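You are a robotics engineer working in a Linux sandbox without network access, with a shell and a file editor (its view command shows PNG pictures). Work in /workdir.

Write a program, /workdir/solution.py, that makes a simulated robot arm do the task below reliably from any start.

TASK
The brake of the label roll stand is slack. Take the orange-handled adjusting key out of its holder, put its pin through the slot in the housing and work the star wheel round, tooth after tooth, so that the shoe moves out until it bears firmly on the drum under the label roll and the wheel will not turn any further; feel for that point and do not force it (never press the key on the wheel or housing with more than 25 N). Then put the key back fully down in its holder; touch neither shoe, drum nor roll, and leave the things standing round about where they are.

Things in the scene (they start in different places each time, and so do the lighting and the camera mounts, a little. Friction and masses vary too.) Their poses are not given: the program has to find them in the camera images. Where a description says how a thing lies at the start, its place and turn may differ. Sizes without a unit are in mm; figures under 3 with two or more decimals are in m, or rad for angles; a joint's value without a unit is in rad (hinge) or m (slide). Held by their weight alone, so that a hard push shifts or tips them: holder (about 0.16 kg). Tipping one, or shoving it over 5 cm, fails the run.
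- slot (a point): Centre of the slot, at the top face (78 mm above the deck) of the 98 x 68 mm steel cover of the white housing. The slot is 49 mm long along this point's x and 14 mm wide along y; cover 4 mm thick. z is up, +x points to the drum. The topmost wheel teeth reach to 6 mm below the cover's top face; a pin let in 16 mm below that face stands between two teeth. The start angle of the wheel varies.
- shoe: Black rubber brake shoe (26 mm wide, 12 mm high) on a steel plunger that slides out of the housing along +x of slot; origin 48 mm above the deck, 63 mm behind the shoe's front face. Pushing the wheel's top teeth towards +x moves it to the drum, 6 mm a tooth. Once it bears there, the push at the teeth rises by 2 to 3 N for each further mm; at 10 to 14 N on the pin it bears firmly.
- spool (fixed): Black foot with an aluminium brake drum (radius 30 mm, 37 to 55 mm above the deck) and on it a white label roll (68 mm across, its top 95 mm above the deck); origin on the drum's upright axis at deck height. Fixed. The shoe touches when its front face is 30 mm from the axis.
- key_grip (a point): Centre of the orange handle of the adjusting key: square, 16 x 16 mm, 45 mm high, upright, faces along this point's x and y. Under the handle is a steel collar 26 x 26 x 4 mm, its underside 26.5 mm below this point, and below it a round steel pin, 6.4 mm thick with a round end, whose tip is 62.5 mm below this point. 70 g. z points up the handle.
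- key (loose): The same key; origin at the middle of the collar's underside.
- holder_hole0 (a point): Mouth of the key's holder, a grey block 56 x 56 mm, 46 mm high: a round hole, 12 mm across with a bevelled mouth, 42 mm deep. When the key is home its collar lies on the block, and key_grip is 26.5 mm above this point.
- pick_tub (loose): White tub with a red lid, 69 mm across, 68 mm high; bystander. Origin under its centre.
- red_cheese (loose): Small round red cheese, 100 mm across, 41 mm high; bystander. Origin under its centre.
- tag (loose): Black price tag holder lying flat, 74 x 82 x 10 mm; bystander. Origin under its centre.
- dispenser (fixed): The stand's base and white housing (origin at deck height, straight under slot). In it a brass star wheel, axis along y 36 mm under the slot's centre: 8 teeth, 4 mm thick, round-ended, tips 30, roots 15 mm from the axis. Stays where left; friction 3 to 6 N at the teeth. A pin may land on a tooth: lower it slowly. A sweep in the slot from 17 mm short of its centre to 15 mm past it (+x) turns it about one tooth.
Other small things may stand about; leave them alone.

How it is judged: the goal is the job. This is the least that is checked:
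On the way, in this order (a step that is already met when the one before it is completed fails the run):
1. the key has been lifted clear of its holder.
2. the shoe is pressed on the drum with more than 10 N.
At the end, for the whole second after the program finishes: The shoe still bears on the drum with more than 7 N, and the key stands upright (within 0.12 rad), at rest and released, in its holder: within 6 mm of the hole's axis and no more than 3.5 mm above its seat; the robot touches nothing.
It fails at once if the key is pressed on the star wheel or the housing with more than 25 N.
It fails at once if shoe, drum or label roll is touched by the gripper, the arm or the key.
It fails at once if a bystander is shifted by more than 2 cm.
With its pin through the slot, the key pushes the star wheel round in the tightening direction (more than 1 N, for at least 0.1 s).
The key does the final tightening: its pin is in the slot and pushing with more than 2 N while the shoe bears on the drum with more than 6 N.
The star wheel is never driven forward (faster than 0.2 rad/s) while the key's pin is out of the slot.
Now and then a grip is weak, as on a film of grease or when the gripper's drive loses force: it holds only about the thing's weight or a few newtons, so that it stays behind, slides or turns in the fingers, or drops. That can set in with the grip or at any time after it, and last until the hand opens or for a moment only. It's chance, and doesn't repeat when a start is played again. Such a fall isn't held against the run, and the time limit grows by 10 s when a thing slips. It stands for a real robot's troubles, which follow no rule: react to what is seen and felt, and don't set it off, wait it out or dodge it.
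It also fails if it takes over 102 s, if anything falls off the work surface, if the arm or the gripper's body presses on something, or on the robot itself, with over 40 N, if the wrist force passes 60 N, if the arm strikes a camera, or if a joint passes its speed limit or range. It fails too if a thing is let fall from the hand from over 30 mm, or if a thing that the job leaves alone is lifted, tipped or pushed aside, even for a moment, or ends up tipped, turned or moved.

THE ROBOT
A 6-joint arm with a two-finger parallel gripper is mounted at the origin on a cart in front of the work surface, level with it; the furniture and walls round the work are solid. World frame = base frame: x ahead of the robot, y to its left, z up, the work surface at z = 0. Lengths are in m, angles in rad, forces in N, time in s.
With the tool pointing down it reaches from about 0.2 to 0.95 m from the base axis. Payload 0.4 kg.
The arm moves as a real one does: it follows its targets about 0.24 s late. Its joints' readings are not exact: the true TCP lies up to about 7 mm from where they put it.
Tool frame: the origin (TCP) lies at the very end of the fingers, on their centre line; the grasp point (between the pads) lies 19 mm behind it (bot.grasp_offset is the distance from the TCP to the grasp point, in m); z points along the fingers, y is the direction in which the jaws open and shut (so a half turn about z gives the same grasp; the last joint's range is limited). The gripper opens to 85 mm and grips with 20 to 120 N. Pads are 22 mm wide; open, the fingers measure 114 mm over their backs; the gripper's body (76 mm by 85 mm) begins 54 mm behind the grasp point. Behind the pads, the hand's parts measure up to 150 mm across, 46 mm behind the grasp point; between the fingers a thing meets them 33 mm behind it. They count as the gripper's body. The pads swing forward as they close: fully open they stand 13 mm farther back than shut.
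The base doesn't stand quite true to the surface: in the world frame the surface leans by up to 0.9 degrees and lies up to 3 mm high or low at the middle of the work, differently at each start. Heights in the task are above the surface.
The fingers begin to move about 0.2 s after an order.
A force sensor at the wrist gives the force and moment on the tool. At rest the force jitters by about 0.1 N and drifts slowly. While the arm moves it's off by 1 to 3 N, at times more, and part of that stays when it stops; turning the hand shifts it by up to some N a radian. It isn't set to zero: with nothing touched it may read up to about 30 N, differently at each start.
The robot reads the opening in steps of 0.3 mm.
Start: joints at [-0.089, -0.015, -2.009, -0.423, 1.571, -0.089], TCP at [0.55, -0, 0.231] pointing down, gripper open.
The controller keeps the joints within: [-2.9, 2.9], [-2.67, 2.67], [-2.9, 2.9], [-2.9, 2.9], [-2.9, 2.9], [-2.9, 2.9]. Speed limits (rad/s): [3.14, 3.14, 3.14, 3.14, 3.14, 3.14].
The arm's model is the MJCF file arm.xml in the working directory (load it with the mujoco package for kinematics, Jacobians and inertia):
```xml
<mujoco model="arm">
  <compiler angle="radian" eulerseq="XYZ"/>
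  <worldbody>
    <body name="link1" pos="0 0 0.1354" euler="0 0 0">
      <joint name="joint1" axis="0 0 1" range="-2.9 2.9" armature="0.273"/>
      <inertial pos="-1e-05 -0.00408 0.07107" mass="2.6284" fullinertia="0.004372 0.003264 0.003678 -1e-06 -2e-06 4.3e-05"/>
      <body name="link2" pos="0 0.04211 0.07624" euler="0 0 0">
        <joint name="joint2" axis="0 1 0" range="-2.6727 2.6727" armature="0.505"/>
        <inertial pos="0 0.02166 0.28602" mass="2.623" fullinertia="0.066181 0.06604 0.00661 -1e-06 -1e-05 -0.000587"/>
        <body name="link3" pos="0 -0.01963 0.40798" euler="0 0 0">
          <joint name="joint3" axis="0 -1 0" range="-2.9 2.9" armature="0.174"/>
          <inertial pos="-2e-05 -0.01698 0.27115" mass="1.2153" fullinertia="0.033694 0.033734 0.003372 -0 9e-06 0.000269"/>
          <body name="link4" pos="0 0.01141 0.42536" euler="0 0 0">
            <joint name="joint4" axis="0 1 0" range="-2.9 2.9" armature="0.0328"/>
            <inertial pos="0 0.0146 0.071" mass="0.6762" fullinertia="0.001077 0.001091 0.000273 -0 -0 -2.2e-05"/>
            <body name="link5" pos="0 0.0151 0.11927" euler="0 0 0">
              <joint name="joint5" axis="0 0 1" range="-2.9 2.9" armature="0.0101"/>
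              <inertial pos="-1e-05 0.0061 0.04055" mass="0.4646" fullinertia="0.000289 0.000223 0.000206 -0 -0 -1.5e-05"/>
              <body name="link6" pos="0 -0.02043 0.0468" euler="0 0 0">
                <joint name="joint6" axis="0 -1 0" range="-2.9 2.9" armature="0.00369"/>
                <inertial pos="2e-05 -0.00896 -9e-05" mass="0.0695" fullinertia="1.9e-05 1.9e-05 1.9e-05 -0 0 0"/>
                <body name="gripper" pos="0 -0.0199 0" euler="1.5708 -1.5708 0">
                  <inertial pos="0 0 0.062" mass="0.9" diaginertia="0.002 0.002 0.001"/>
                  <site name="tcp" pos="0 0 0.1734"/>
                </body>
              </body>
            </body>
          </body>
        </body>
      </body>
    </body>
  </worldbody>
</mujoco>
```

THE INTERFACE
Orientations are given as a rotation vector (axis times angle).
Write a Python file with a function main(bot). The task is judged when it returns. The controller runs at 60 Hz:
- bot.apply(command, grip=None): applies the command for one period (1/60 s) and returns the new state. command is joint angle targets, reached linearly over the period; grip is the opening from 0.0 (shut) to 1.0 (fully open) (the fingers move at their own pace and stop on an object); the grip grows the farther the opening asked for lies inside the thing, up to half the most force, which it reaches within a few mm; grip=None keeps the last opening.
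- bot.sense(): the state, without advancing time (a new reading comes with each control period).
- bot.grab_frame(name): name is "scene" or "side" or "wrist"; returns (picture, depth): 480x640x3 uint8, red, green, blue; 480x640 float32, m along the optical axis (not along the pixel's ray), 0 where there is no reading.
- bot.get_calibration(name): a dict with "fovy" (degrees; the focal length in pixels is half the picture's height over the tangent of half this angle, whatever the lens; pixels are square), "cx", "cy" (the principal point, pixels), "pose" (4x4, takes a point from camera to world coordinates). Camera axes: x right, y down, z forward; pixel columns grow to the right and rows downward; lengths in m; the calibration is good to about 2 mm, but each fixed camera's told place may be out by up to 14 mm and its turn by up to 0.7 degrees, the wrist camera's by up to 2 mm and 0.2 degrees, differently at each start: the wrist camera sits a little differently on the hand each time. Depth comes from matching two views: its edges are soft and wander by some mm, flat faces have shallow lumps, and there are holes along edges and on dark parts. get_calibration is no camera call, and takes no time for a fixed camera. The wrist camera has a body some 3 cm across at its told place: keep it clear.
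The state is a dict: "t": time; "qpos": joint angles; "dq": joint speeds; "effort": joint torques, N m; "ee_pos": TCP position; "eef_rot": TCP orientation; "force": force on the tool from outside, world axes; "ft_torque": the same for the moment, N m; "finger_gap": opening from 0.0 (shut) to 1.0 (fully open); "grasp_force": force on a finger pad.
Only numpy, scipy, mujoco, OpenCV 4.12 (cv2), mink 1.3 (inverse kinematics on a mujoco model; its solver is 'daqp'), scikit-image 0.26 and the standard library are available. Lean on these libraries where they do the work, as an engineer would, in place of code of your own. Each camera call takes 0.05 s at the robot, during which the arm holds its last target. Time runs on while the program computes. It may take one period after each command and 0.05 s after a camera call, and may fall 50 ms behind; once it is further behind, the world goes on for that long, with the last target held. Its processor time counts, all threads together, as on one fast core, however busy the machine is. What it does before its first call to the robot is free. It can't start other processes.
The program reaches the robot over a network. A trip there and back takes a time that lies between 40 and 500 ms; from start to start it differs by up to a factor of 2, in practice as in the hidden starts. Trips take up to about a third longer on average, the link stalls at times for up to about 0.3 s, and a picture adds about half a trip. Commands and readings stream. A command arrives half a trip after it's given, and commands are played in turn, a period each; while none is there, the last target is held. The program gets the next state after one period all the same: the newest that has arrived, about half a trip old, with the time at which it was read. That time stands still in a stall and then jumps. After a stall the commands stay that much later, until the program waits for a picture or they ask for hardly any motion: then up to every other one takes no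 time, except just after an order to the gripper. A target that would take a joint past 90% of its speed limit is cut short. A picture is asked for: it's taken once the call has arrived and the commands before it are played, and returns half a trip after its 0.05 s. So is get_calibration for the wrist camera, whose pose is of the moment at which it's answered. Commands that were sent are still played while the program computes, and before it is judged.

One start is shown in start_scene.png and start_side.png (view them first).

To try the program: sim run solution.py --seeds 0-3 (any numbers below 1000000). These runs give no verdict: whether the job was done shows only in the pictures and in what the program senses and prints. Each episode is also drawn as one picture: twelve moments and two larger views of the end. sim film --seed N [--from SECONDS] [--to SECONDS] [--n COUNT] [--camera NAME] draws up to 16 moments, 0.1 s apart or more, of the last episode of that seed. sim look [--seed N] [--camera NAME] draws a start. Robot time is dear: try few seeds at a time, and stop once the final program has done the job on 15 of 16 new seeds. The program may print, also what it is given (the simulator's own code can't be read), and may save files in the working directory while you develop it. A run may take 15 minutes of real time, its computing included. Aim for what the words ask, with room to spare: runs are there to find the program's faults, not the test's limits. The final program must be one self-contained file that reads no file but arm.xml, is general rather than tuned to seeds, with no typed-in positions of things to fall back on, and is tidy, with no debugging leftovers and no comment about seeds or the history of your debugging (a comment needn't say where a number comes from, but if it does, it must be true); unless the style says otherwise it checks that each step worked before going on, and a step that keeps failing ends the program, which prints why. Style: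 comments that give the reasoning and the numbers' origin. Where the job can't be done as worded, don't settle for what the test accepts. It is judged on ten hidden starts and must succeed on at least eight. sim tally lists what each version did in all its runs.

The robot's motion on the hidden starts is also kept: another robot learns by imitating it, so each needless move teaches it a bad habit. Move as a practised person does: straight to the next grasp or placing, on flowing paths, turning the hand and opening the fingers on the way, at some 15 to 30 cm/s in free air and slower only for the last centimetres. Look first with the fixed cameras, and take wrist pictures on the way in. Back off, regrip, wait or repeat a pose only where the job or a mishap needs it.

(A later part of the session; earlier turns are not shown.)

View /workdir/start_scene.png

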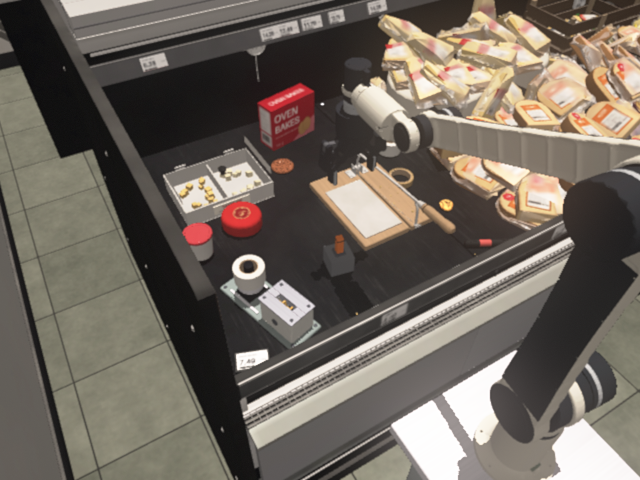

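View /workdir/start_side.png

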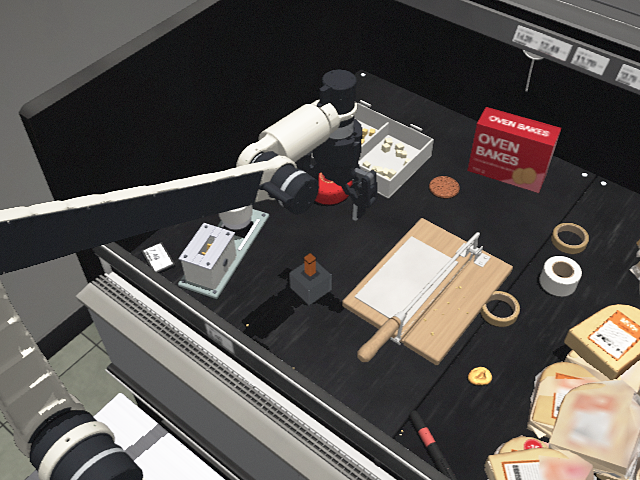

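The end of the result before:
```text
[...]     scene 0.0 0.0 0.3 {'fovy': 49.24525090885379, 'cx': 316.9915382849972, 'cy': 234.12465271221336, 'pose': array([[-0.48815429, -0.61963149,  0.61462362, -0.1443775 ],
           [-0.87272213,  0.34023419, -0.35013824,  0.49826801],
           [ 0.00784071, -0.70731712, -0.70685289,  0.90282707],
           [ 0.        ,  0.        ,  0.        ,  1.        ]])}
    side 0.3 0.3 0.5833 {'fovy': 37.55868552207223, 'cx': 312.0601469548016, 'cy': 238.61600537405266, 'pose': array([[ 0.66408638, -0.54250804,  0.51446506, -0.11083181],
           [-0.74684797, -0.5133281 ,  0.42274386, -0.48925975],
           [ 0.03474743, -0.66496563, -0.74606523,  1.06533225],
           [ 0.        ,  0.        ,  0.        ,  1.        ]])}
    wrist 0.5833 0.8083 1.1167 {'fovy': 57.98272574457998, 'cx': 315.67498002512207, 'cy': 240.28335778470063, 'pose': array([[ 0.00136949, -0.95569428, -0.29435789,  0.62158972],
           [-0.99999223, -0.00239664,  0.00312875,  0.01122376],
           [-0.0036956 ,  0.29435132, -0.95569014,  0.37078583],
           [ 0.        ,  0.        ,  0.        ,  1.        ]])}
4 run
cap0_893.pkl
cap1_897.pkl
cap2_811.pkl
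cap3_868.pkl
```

```bash
cd /workdir; cat > dev/u.py <<'E'
import numpy as np, pickle, cv2
def cloud(f,c):
    rgb,d=f; F=240/np.tan(np.radians(c['fovy'])/2)
    v,u=np.mgrid[:480,:640]
    P=np.stack([(u-c['cx'])/F*d,(v-c['cy'])/F*d,d],-1)
    return P@c['pose'][:3,:3].T+c['pose'][:3,3]
def hmap(f,c,lo=-0.01,hi=0.11):
    P=cloud(f,c); z=np.clip((P[...,2]-lo)/(hi-lo),0,1)
    im=cv2.applyColorMap((z*255).astype(np.uint8),cv2.COLORMAP_TURBO); im[f[1]==0]=0
    return im
E
cat > dev/v.py <<'E'
import sys,glob; sys.path.insert(0,'dev')
from u import *
from scipy.spatial.transform import Rotation as R
for fn in sorted(glob.glob('data/cap*')):
    d=pickle.load(open(fn,'rb')); s=d['s']
    T=np.eye(4);T[:3,:3]=R.from_rotvec(s['eef_rot']).as_matrix();T[:3,3]=s['ee_pos']
    print((np.linalg.inv(T)@d['wrist'][1]['pose']).round(4))
d=pickle.load(open(sorted(glob.glob('data/cap*'))[0],'rb'))
cv2.imwrite('pics/a.png',np.vstack([np.hstack([d[n][0][0][...,::-1] for n in ['scene','side','wrist']]),np.hstack([hmap(*d[n]) for n in ['scene','side','wrist']])]))
E
python dev/v.py
```

View /workdir/pics/a.png

```text
[[-3.000e-04 -9.578e-01 -2.876e-01  7.270e-02]
 [ 1.000e+00 -2.000e-04 -4.000e-04 -9.900e-03]
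 [ 3.000e-04 -2.876e-01  9.578e-01 -1.425e-01]
 [ 0.000e+00  0.000e+00  0.000e+00  1.000e+00]]
[[-3.000e-04 -9.578e-01 -2.876e-01  7.270e-02]
 [ 1.000e+00 -2.000e-04 -4.000e-04 -9.900e-03]
 [ 4.000e-04 -2.876e-01  9.578e-01 -1.425e-01]
 [ 0.000e+00  0.000e+00  0.000e+00  1.000e+00]]
[[-3.000e-04 -9.578e-01 -2.876e-01  7.270e-02]
 [ 1.000e+00 -2.000e-04 -4.000e-04 -9.900e-03]
 [ 4.000e-04 -2.876e-01  9.578e-01 -1.425e-01]
 [ 0.000e+00  0.000e+00  0.000e+00  1.000e+00]]
[[-3.000e-04 -9.577e-01 -2.876e-01  7.270e-02]
 [ 1.000e+00 -2.000e-04 -4.000e-04 -9.900e-03]
 [ 3.000e-04 -2.876e-01  9.577e-01 -1.425e-01]
 [ 0.000e+00  0.000e+00  0.000e+00  1.000e+00]]
```

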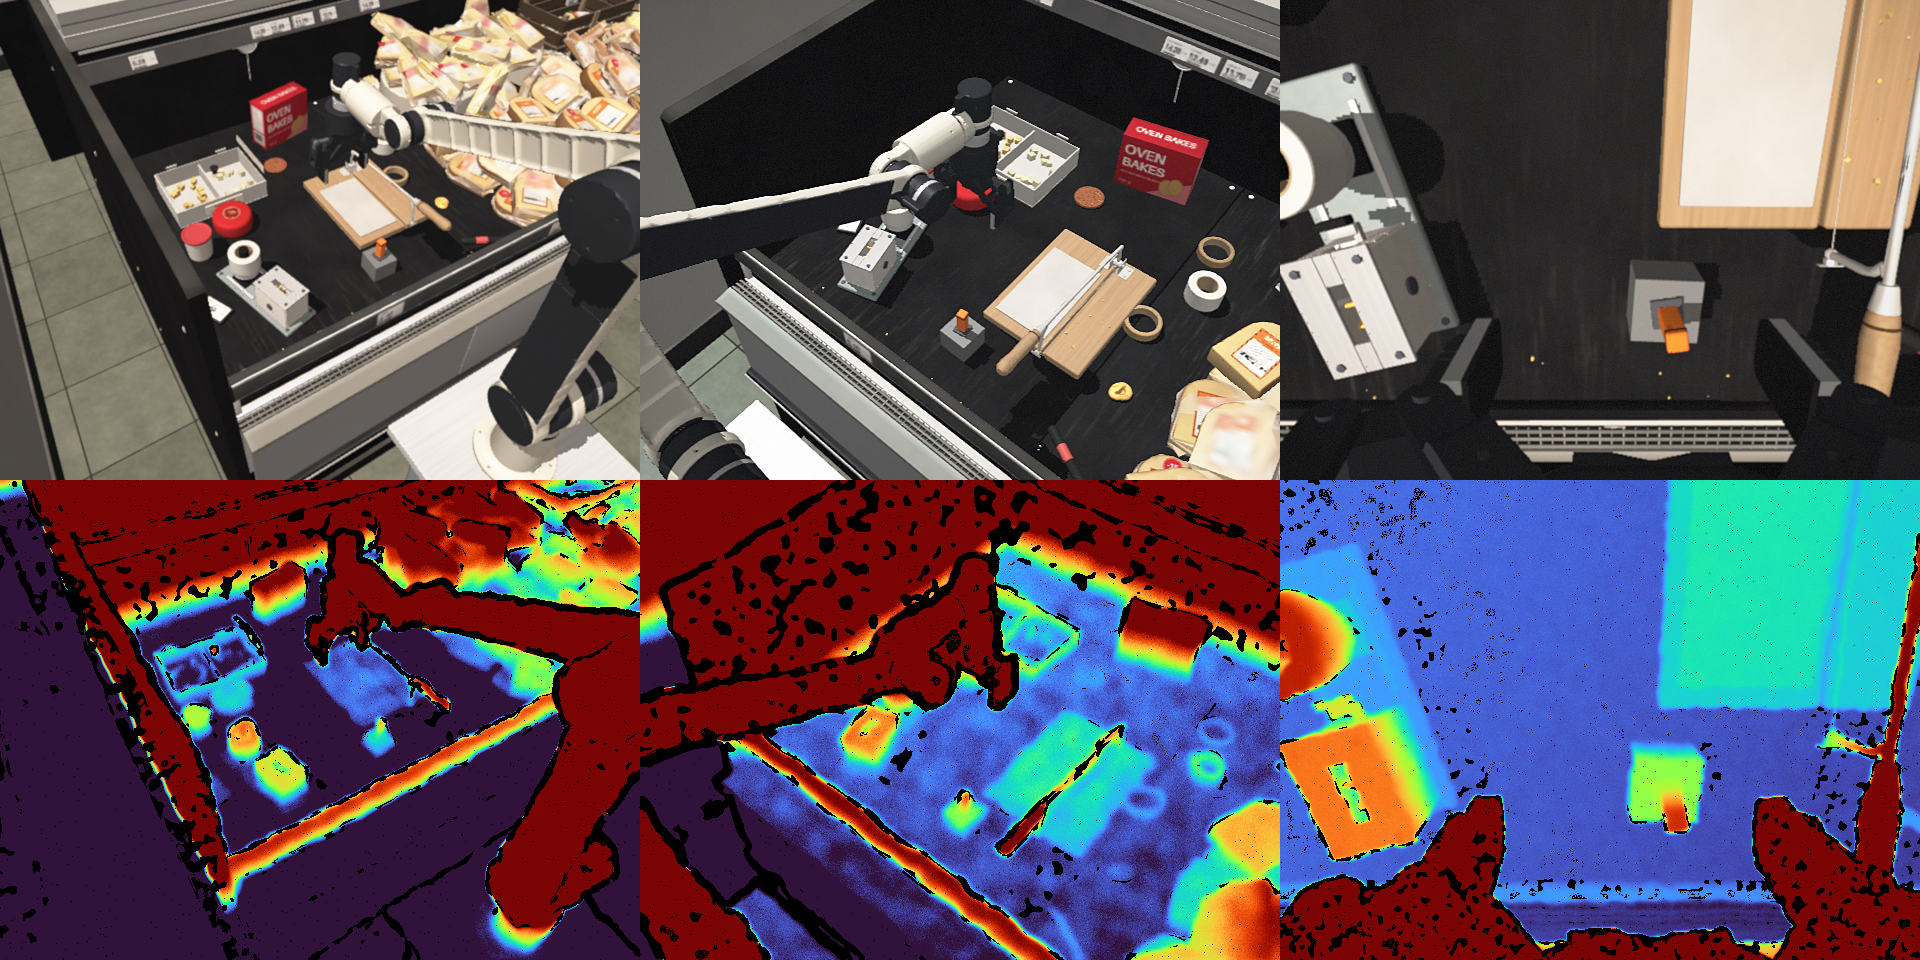

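```bash
cd /workdir; cat > dev/v2.py <<'E'
import sys,glob; sys.path.insert(0,'dev')
from u import *
rows=[]
for fn in sorted(glob.glob('data/cap*')):
    d=pickle.load(open(fn,'rb')); ims=[]
    for n in ['scene','side']:
        P=cloud(*d[n]); ok=(d[n][0][1]>0)&(P[...,2]<0.2); p=P[ok]; col=d[n][0][0][ok]
        i=((0.9-p[:,0])/0.002).astype(int); j=((0.55-p[:,1])/0.002).astype(int)
        k=(i>=0)&(i<350)&(j>=0)&(j<450); o=np.argsort(p[k,2])
        H=np.full((350,450),-1.);H[i[k][o],j[k][o]]=p[k,2][o]
        im=cv2.applyColorMap((np.clip((H+.02)/.2,0,1)*255).astype(np.uint8),cv2.COLORMAP_TURBO);im[H<-.5]=0
        for x in np.arange(.2,.9,.1): cv2.line(im,(0,int((.9-x)/.002)),(450,int((.9-x)/.002)),(255,255,255),1); cv2.putText(im,'%.1f'%x,(0,int((.9-x)/.002)),0,.4,(255,255,255))
        for y in np.arange(-.3,.55,.1): cv2.line(im,(int((.55-y)/.002),0),(int((.55-y)/.002),350),(255,255,255),1); cv2.putText(im,'%.1f'%y,(int((.55-y)/.002),10),0,.4,(255,255,255))
        ims.append(im)
        m=(abs(p[:,1])<.1)&(p[:,0]>.25)&(p[:,0]<.40); print(n,np.percentile(p[m,2],[90,99]), np.median(p[m&(p[:,2]>.07),0]))
    rows.append(np.vstack(ims))
cv2.imwrite('pics/a.png',np.hstack(rows))
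E
python dev/v2.py
```

View /workdir/pics/a.png

```text
scene [0.08818034 0.09608007] 0.3020722689607239
side [0.10119642 0.11167698] 0.31698979046042147
scene [0.09217261 0.10851102] 0.3037288518414889
side [0.09068592 0.10615925] 0.31015432903976886
scene [0.09250661 0.10683278] 0.31243794217997084
side [0.10537689 0.11230128] 0.30627399413927137
scene [0.11073829 0.1193834 ] 0.2910686116891648
side [0.0990658  0.10896473] 0.29870960516737577
```

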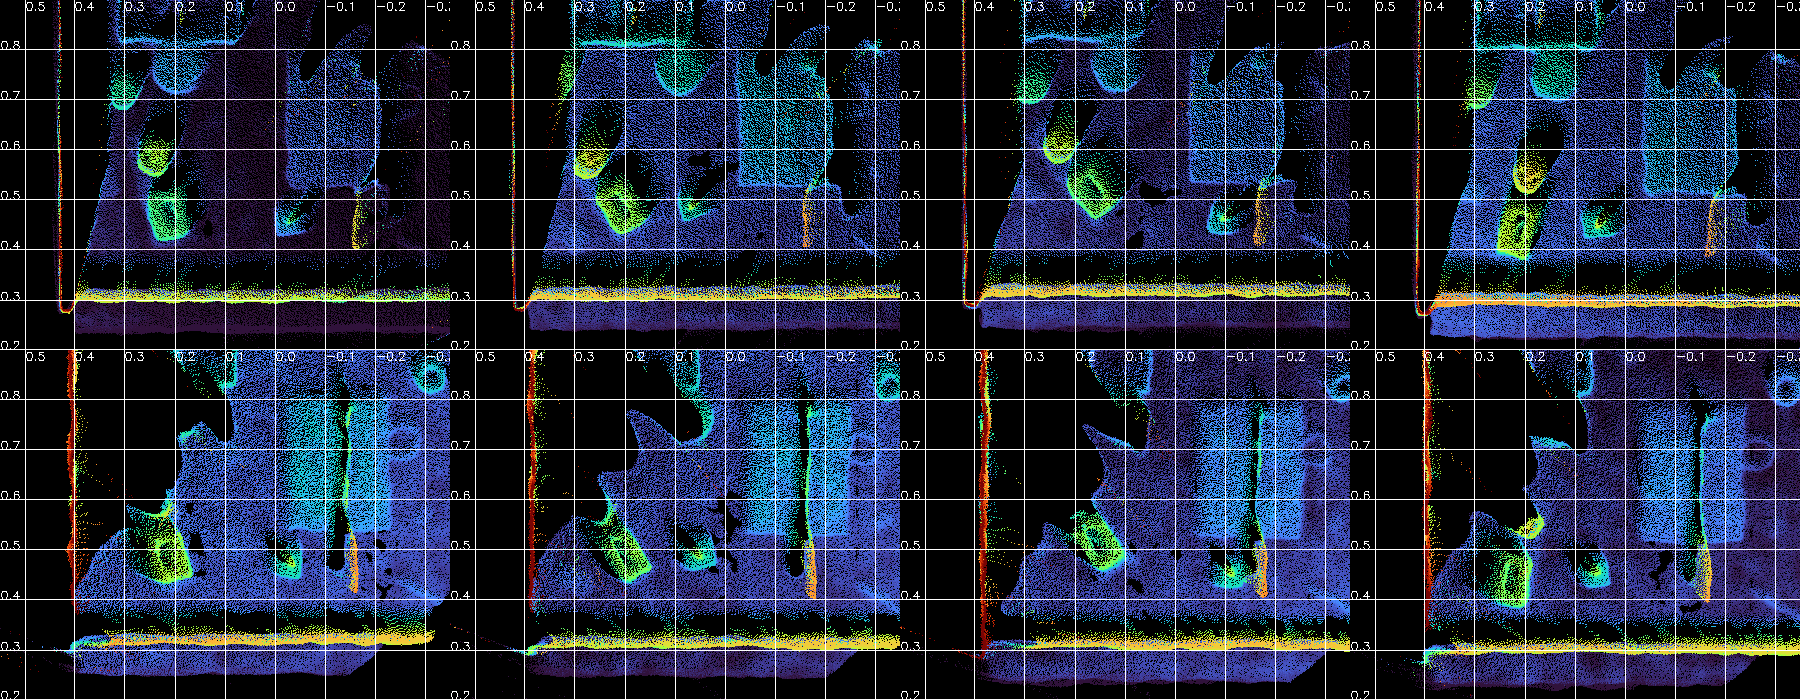

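```bash
cd /workdir; cat > dev/v3.py <<'E'
import sys,glob; sys.path.insert(0,'dev')
from u import *
def proj(c,p):
    F=240/np.tan(np.radians(c['fovy'])/2); q=(np.array(p)-c['pose'][:3,3])@c['pose'][:3,:3]
    return int(q[0]/q[2]*F+c['cx']),int(q[1]/q[2]*F+c['cy'])
rows=[]
for fn in sorted(glob.glob('data/cap*')):
    d=pickle.load(open(fn,'rb')); ims=[]
    for n in ['scene','side']:
        u,v=proj(d[n][1],[.5,.08,.05])
        ims.append(cv2.resize(d[n][0][0][v-70:v+70,u-140:u+140,::-1],None,fx=3,fy=3,interpolation=cv2.INTER_NEAREST))
    rows.append(np.hstack(ims))
    P=cloud(*d['wrist']); p=P[d['wrist'][0][1]>0]; m=(p[:,1]<-.12)&(p[:,2]>.06)&(p[:,2]<.2)&(p[:,0]<.5)
    print(np.percentile(p[m],[2,50,98],axis=0).round(3))
cv2.imwrite('pics/a.png',np.vstack(rows))
E
python dev/v3.py
```

View /workdir/pics/a.png

```text
[[ 0.32  -0.201  0.067]
 [ 0.472 -0.169  0.123]
 [ 0.499 -0.132  0.134]]
[[ 0.322 -0.195  0.066]
 [ 0.475 -0.169  0.121]
 [ 0.499 -0.136  0.128]]
[[ 0.344 -0.195  0.075]
 [ 0.475 -0.167  0.128]
 [ 0.499 -0.134  0.139]]
[[ 0.321 -0.198  0.069]
 [ 0.474 -0.17   0.127]
 [ 0.499 -0.139  0.136]]
```

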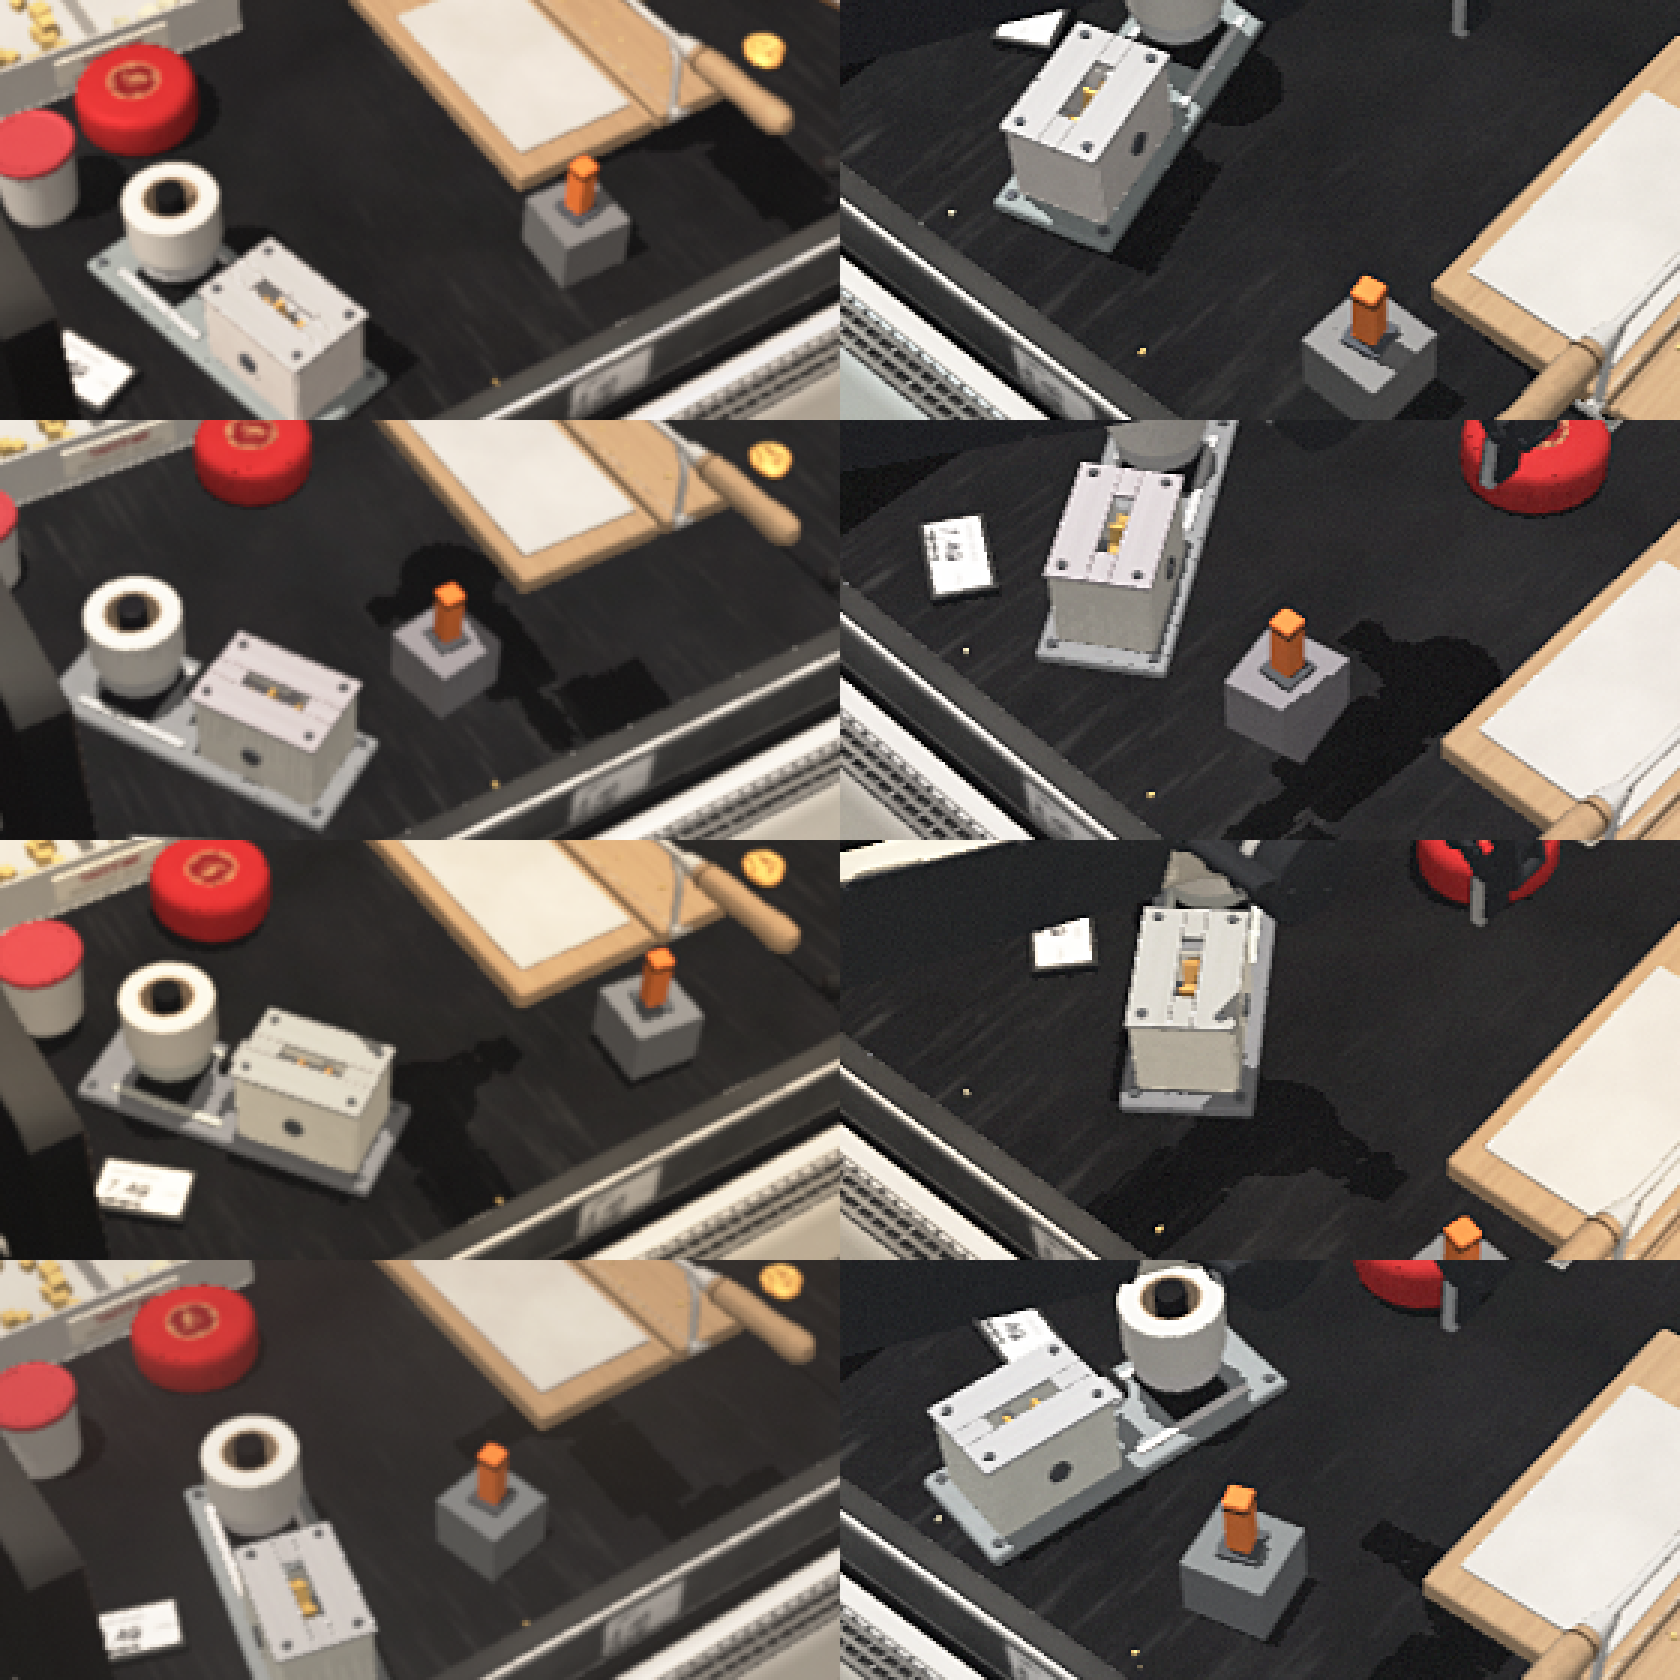

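```bash
cd /workdir; cat > dev/base.py <<'E'
import cv2, mink, mujoco, numpy as np
from scipy.interpolate import BSpline
from scipy.spatial.transform import Rotation
cv2.setNumThreads(1)
DT=1/60
COVER_H=.078; ROLL_H=.095
class View:
    def __init__(self, frame, calib, pose=None):
        self.rgb, self.depth = frame
        self.pose = calib["pose"] if pose is None else pose
        self.f = 240/np.tan(np.radians(calib["fovy"])/2)
        self.c = np.array([calib["cx"], calib["cy"]])
        self.hsv = cv2.cvtColor(self.rgb, cv2.COLOR_RGB2HSV)
        self.eye = self.pose[:3,3]
    def rays(self, uv):
        xy=(np.asarray(uv,float)-self.c)/self.f
        return np.concatenate([xy,np.ones_like(xy[...,:1])],-1)@self.pose[:3,:3].T
    def points(self, mask):
        v,u=np.nonzero(mask&(self.depth>0))
        return self.eye+self.rays(np.c_[u,v])*self.depth[v,u,None]
    def project(self,p):
        q=(p-self.eye)@self.pose[:3,:3]
        return q[...,:2]/q[...,2:]*self.f+self.c
    def on_plane(self,uv,plane,h=0):
        r=self.rays(uv); n=np.r_[-plane[0],-plane[1],1]
        return self.eye+r*((plane[2]+h-self.eye@n)/(r@n))[...,None]
def height(p,plane): return p[...,2]-p[...,:2]@plane[:2]-plane[2]
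def fit_plane(p,z0,bands):
    plane=np.array([0,0,z0])
    for b in bands:
        q=p[abs(height(p,plane))<b]
        plane=np.linalg.lstsq(np.c_[q[:,:2],np.ones(len(q))],q[:,2],rcond=None)[0]
    return plane
def deck(view):
    m=np.zeros((480,640),bool); m[::4,::4]=True
    p=view.points(m&(view.hsv[...,2]<90))
    p=p[(abs(p[:,2])<.035)&(p[:,0]>.33)&(np.hypot(p[:,0],p[:,1])<.9)]
    return fit_plane(p,np.median(p[:,2]),(.012,.007,.004))
def orange(view):
    return cv2.inRange(view.hsv,(5,150,90),(18,255,255))>0
def coarse(view):
    pl=deck(view)
    n,lab,st,cen=cv2.connectedComponentsWithStats(orange(view).astype(np.uint8))
    keys=[]
    for i in range(1,n):
        if st[i,4]<40: continue
        c=view.on_plane(cen[i],pl,.0725)
        p=view.points(lab==i)
        if len(p)<10: continue
        h=np.median(height(p,pl)); 
        area=st[i,4]*((c-view.eye)@view.pose[:3,2]/view.f)**2*1e6
        if .02<h<.11: keys.append((c.round(3),round(h,3),round(area),np.median(view.hsv[lab==i],0)))
    pale=(view.hsv[...,1]<70)&(view.hsv[...,2]>110)&(view.depth>0)
    H=np.zeros((480,640)); H[pale]=height(view.points(pale),pl)
    m=cv2.morphologyEx((abs(H-COVER_H)<.009).astype(np.uint8),cv2.MORPH_OPEN,np.ones((3,3)))
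    covers=[]
    for c in cv2.findContours(m,cv2.RETR_EXTERNAL,cv2.CHAIN_APPROX_SIMPLE)[0]:
        if cv2.contourArea(c)<200: continue
        xy=view.on_plane(c[:,0],pl,COVER_H)[:,:2].astype(np.float32)
        r=cv2.minAreaRect(xy); covers.append((np.round(r[0],3),np.round(r[1],3),round(r[2]),round(cv2.contourArea(xy)/r[1][0]/r[1][1],2)))
    return pl,keys,covers,m
if __name__=='__main__':
    import pickle,glob,time
    ims=[]
    for fn in sorted(glob.glob('data/cap*')):
        d=pickle.load(open(fn,'rb')); row=[]
        for n in ['scene','side','wrist']:
            t=time.time();v=View(*d[n]); pl,k,c,m=coarse(v); print(fn,n,pl.round(4),time.time()-t)
            for x in k+c: print('    ',x)
            im=v.rgb[...,::-1].copy(); im[m>0]=(0,255,0); im[orange(v)]=(255,0,255); row.append(im)
        ims.append(np.hstack(row))
    cv2.imwrite('pics/a.png',np.vstack(ims))
E
python dev/base.py
```

View /workdir/pics/a.png

```text
data/cap0_893.pkl scene [ 0.0035  0.0211 -0.0225] 0.2756977081298828
     (array([ 0.719, -0.753,  0.037]), np.float64(0.072), 499, array([ 12., 169., 237.]))
     (array([ 0.586, -0.918,  0.033]), np.float64(0.095), 1034, array([ 13., 176., 248.]))
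     (array([ 0.587, -0.827,  0.035]), np.float64(0.093), 559, array([ 11., 176., 233.]))
     (array([0.734, 0.205, 0.057]), np.float64(0.039), 447, array([  6., 162., 219.]))
     (array([ 0.462, -0.035,  0.051]), np.float64(0.067), 833, array([ 10., 194., 213.]))
     (array([0.465, 0.215]), array([0.098, 0.073]), 14, 0.84)
     (array([ 0.401, -0.463]), array([0.066, 0.069]), 44, 0.74)
     (array([ 0.514, -0.459]), array([0.077, 0.04 ]), 32, 0.7)
data/cap0_893.pkl side [ 0.0115  0.0143 -0.0049] 0.02931833267211914
     (array([ 0.474, -0.027,  0.073]), np.float64(0.066), 642, array([ 11., 187., 152.]))
     (array([ 0.769, -0.447,  0.07 ]), np.float64(0.075), 801, array([ 12., 177., 247.]))
     (array([ 0.714, -0.425,  0.07 ]), np.float64(0.076), 129, array([ 12., 170., 235.]))
     (array([ 0.613, -0.418,  0.069]), np.float64(0.031), 208, array([ 11. , 182. , 224.5]))
     (array([ 0.553, -0.428,  0.068]), np.float64(0.034), 105, array([ 11., 180., 202.]))
     (array([ 0.538, -0.476]), array([0.082, 0.033]), 26, 0.73)
     (array([ 0.724, -0.448]), array([0.054, 0.056]), 79, 0.85)
     (array([0.484, 0.21 ]), array([0.1  , 0.063]), 13, 0.81)
data/cap0_893.pkl wrist [ 0.0085  0.0111 -0.0022] 0.022361040115356445
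     (array([ 0.458, -0.047,  0.074]), np.float64(0.08), 616, array([ 11., 205., 182.]))
     (array([0.475, 0.194]), array([0.098, 0.068]), 14, 0.94)
data/cap1_897.pkl scene [ 0.0183 -0.0011 -0.0106] 0.03672528266906738
     (array([ 0.72 , -0.747,  0.076]), np.float64(0.068), 457, array([ 12., 165., 241.]))
     (array([ 0.59 , -0.913,  0.074]), np.float64(0.098), 1120, array([ 11., 181., 229.]))
     (array([0.733, 0.102, 0.075]), np.float64(0.039), 366, array([  6., 158., 210.]))
     (array([ 0.431, -0.389,  0.07 ]), np.float64(0.037), 240, array([ 12. , 177.5, 234.5]))
     (array([0.493, 0.062, 0.071]), np.float64(0.068), 763, array([ 10., 194., 158.]))
     (array([0.48, 0.21]), array([0.1  , 0.071]), 33, 0.8)
     (array([ 0.402, -0.464]), array([0.069, 0.066]), 43, 0.66)
     (array([ 0.52 , -0.475]), array([0.083, 0.064]), 34, 0.68)
data/cap1_897.pkl side [ 0.0167 -0.0045 -0.0125] 0.028334856033325195
     (array([0.494, 0.054, 0.068]), np.float64(0.07), 683, array([ 10., 186., 157.]))
     (array([ 0.753, -0.473,  0.075]), np.float64(0.075), 1061, array([ 12., 175., 249.]))
     (array([ 0.601, -0.435,  0.072]), np.float64(0.034), 210, array([ 11. , 179.5, 225. ]))
     (array([ 0.54 , -0.445,  0.071]), np.float64(0.033), 96, array([ 10. , 180. , 206.5]))
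     (array([ 0.427, -0.445,  0.069]), np.float64(0.071), 180, array([ 11., 178., 200.]))
     (array([ 0.521, -0.491]), array([0.096, 0.049]), 11, 0.54)
     (array([ 0.713, -0.466]), array([0.054, 0.056]), 80, 0.88)
     (array([0.486, 0.192]), array([0.095, 0.061]), 30, 0.84)
data/cap1_897.pkl wrist [ 0.0197  0.0083 -0.0095] 0.02155756950378418
     (array([0.488, 0.055, 0.073]), np.float64(0.082), 562, array([ 11., 200., 144.]))
     (array([0.485, 0.197]), array([0.096, 0.067]), 32, 0.94)
data/cap2_811.pkl scene [-0.0121  0.0042 -0.0025] 0.046376943588256836
     (array([ 0.595, -0.919,  0.059]), np.float64(0.097), 1324, array([ 11., 183., 232.]))
     (array([ 0.727, -0.753,  0.058]), np.float64(0.067), 501, array([ 12., 167., 247.]))
     (array([ 0.596, -0.827,  0.059]), np.float64(0.092), 557, array([ 12., 174., 246.]))
     (array([ 0.996, -0.121,  0.057]), np.float64(0.049), 333, array([ 11., 157., 132.]))
     (array([ 0.439, -0.394,  0.063]), np.float64(0.04), 262, array([ 12. , 179.5, 241. ]))
     (array([0.738, 0.127, 0.062]), np.float64(0.038), 535, array([  6., 164., 221.]))
     (array([ 0.465, -0.102,  0.064]), np.float64(0.065), 815, array([ 10., 194., 172.]))
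     (array([-0.005,  0.035]), array([0.07 , 0.023]), 23, 0.31)
     (array([0.514, 0.168]), array([0.101, 0.072]), 41, 0.82)
     (array([ 0.407, -0.468]), array([0.07 , 0.062]), 49, 0.54)
data/cap2_811.pkl side [-0.0169 -0.0018  0.0029] 0.029193878173828125
     (array([ 0.743, -0.477,  0.064]), np.float64(0.077), 1393, array([ 12., 176., 250.]))
     (array([ 0.455, -0.11 ,  0.068]), np.float64(0.069), 639, array([ 11., 187., 179.]))
     (array([ 0.6  , -0.44 ,  0.066]), np.float64(0.033), 223, array([ 11., 181., 233.]))
     (array([ 0.539, -0.45 ,  0.067]), np.float64(0.035), 100, array([ 10., 184., 214.]))
     (array([ 0.414, -0.448,  0.069]), np.float64(0.07), 254, array([ 10., 186., 206.]))
     (array([ 0.528, -0.497]), array([0.056, 0.033]), 17, 0.71)
     (array([ 0.711, -0.471]), array([0.053, 0.057]), 78, 0.75)
     (array([0.509, 0.149]), array([0.099, 0.065]), 34, 0.84)
data/cap2_811.pkl wrist [-0.0074  0.0021  0.0081] 0.027734041213989258
     (array([0.519, 0.161, 0.077]), np.float64(0.066), 28, array([ 16.5, 165. , 230. ]))
     (array([0.504, 0.15 , 0.077]), np.float64(0.064), 28, array([ 16., 165., 230.]))
     (array([ 0.461, -0.099,  0.077]), np.float64(0.07), 347, array([ 10., 191., 130.]))
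     (array([ 0.444, -0.106,  0.077]), np.float64(0.098), 96, array([ 11. , 201. , 183.5]))
     (array([0.513, 0.154]), array([0.097, 0.071]), 36, 0.93)
     (array([0.606, 0.195]), array([0.058, 0.022]), 8, 0.41)
data/cap3_868.pkl scene [-0.0104  0.0178  0.0066] 0.03416609764099121
     (array([ 0.568, -0.925,  0.057]), np.float64(0.096), 1166, array([ 11., 182., 228.]))
     (array([ 0.701, -0.761,  0.058]), np.float64(0.068), 513, array([ 11. , 165.5, 229. ]))
     (array([ 0.413, -0.397,  0.068]), np.float64(0.035), 228, array([ 11., 178., 222.]))
     (array([0.712, 0.152, 0.074]), np.float64(0.043), 245, array([  6., 156., 202.]))
     (array([0.455, 0.049, 0.075]), np.float64(0.068), 726, array([ 10., 182., 174.]))
     (array([-0.027,  0.035]), array([0.068, 0.021]), 30, 0.38)
     (array([0.436, 0.219]), array([0.063, 0.1  ]), 75, 0.87)
     (array([ 0.383, -0.472]), array([0.073, 0.063]), 49, 0.66)
data/cap3_868.pkl side [-0.0123  0.013  -0.0031] 0.02504897117614746
     (array([0.457, 0.061, 0.065]), np.float64(0.071), 658, array([ 11., 185., 165.]))
     (array([ 0.744, -0.463,  0.054]), np.float64(0.071), 1057, array([ 12., 175., 248.]))
     (array([ 0.591, -0.425,  0.057]), np.float64(0.032), 212, array([ 11., 180., 227.]))
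     (array([ 0.409, -0.436,  0.059]), np.float64(0.07), 218, array([ 11. , 182.5, 193.5]))
     (array([ 0.522, -0.472]), array([0.103, 0.039]), 33, 0.51)
     (array([ 0.697, -0.457]), array([0.05 , 0.043]), 2, 0.54)
     (array([0.438, 0.219]), array([0.068, 0.102]), 81, 0.8)
data/cap3_868.pkl wrist [0.0044 0.0137 0.0035] 0.019629716873168945
     (array([0.463, 0.051, 0.079]), np.float64(0.083), 642, array([ 12., 201., 171.]))
     (array([0.45 , 0.211]), array([0.07 , 0.101]), 78, 0.9)
     (array([0.57 , 0.166]), array([0.061, 0.025]), 22, 0.3)
```

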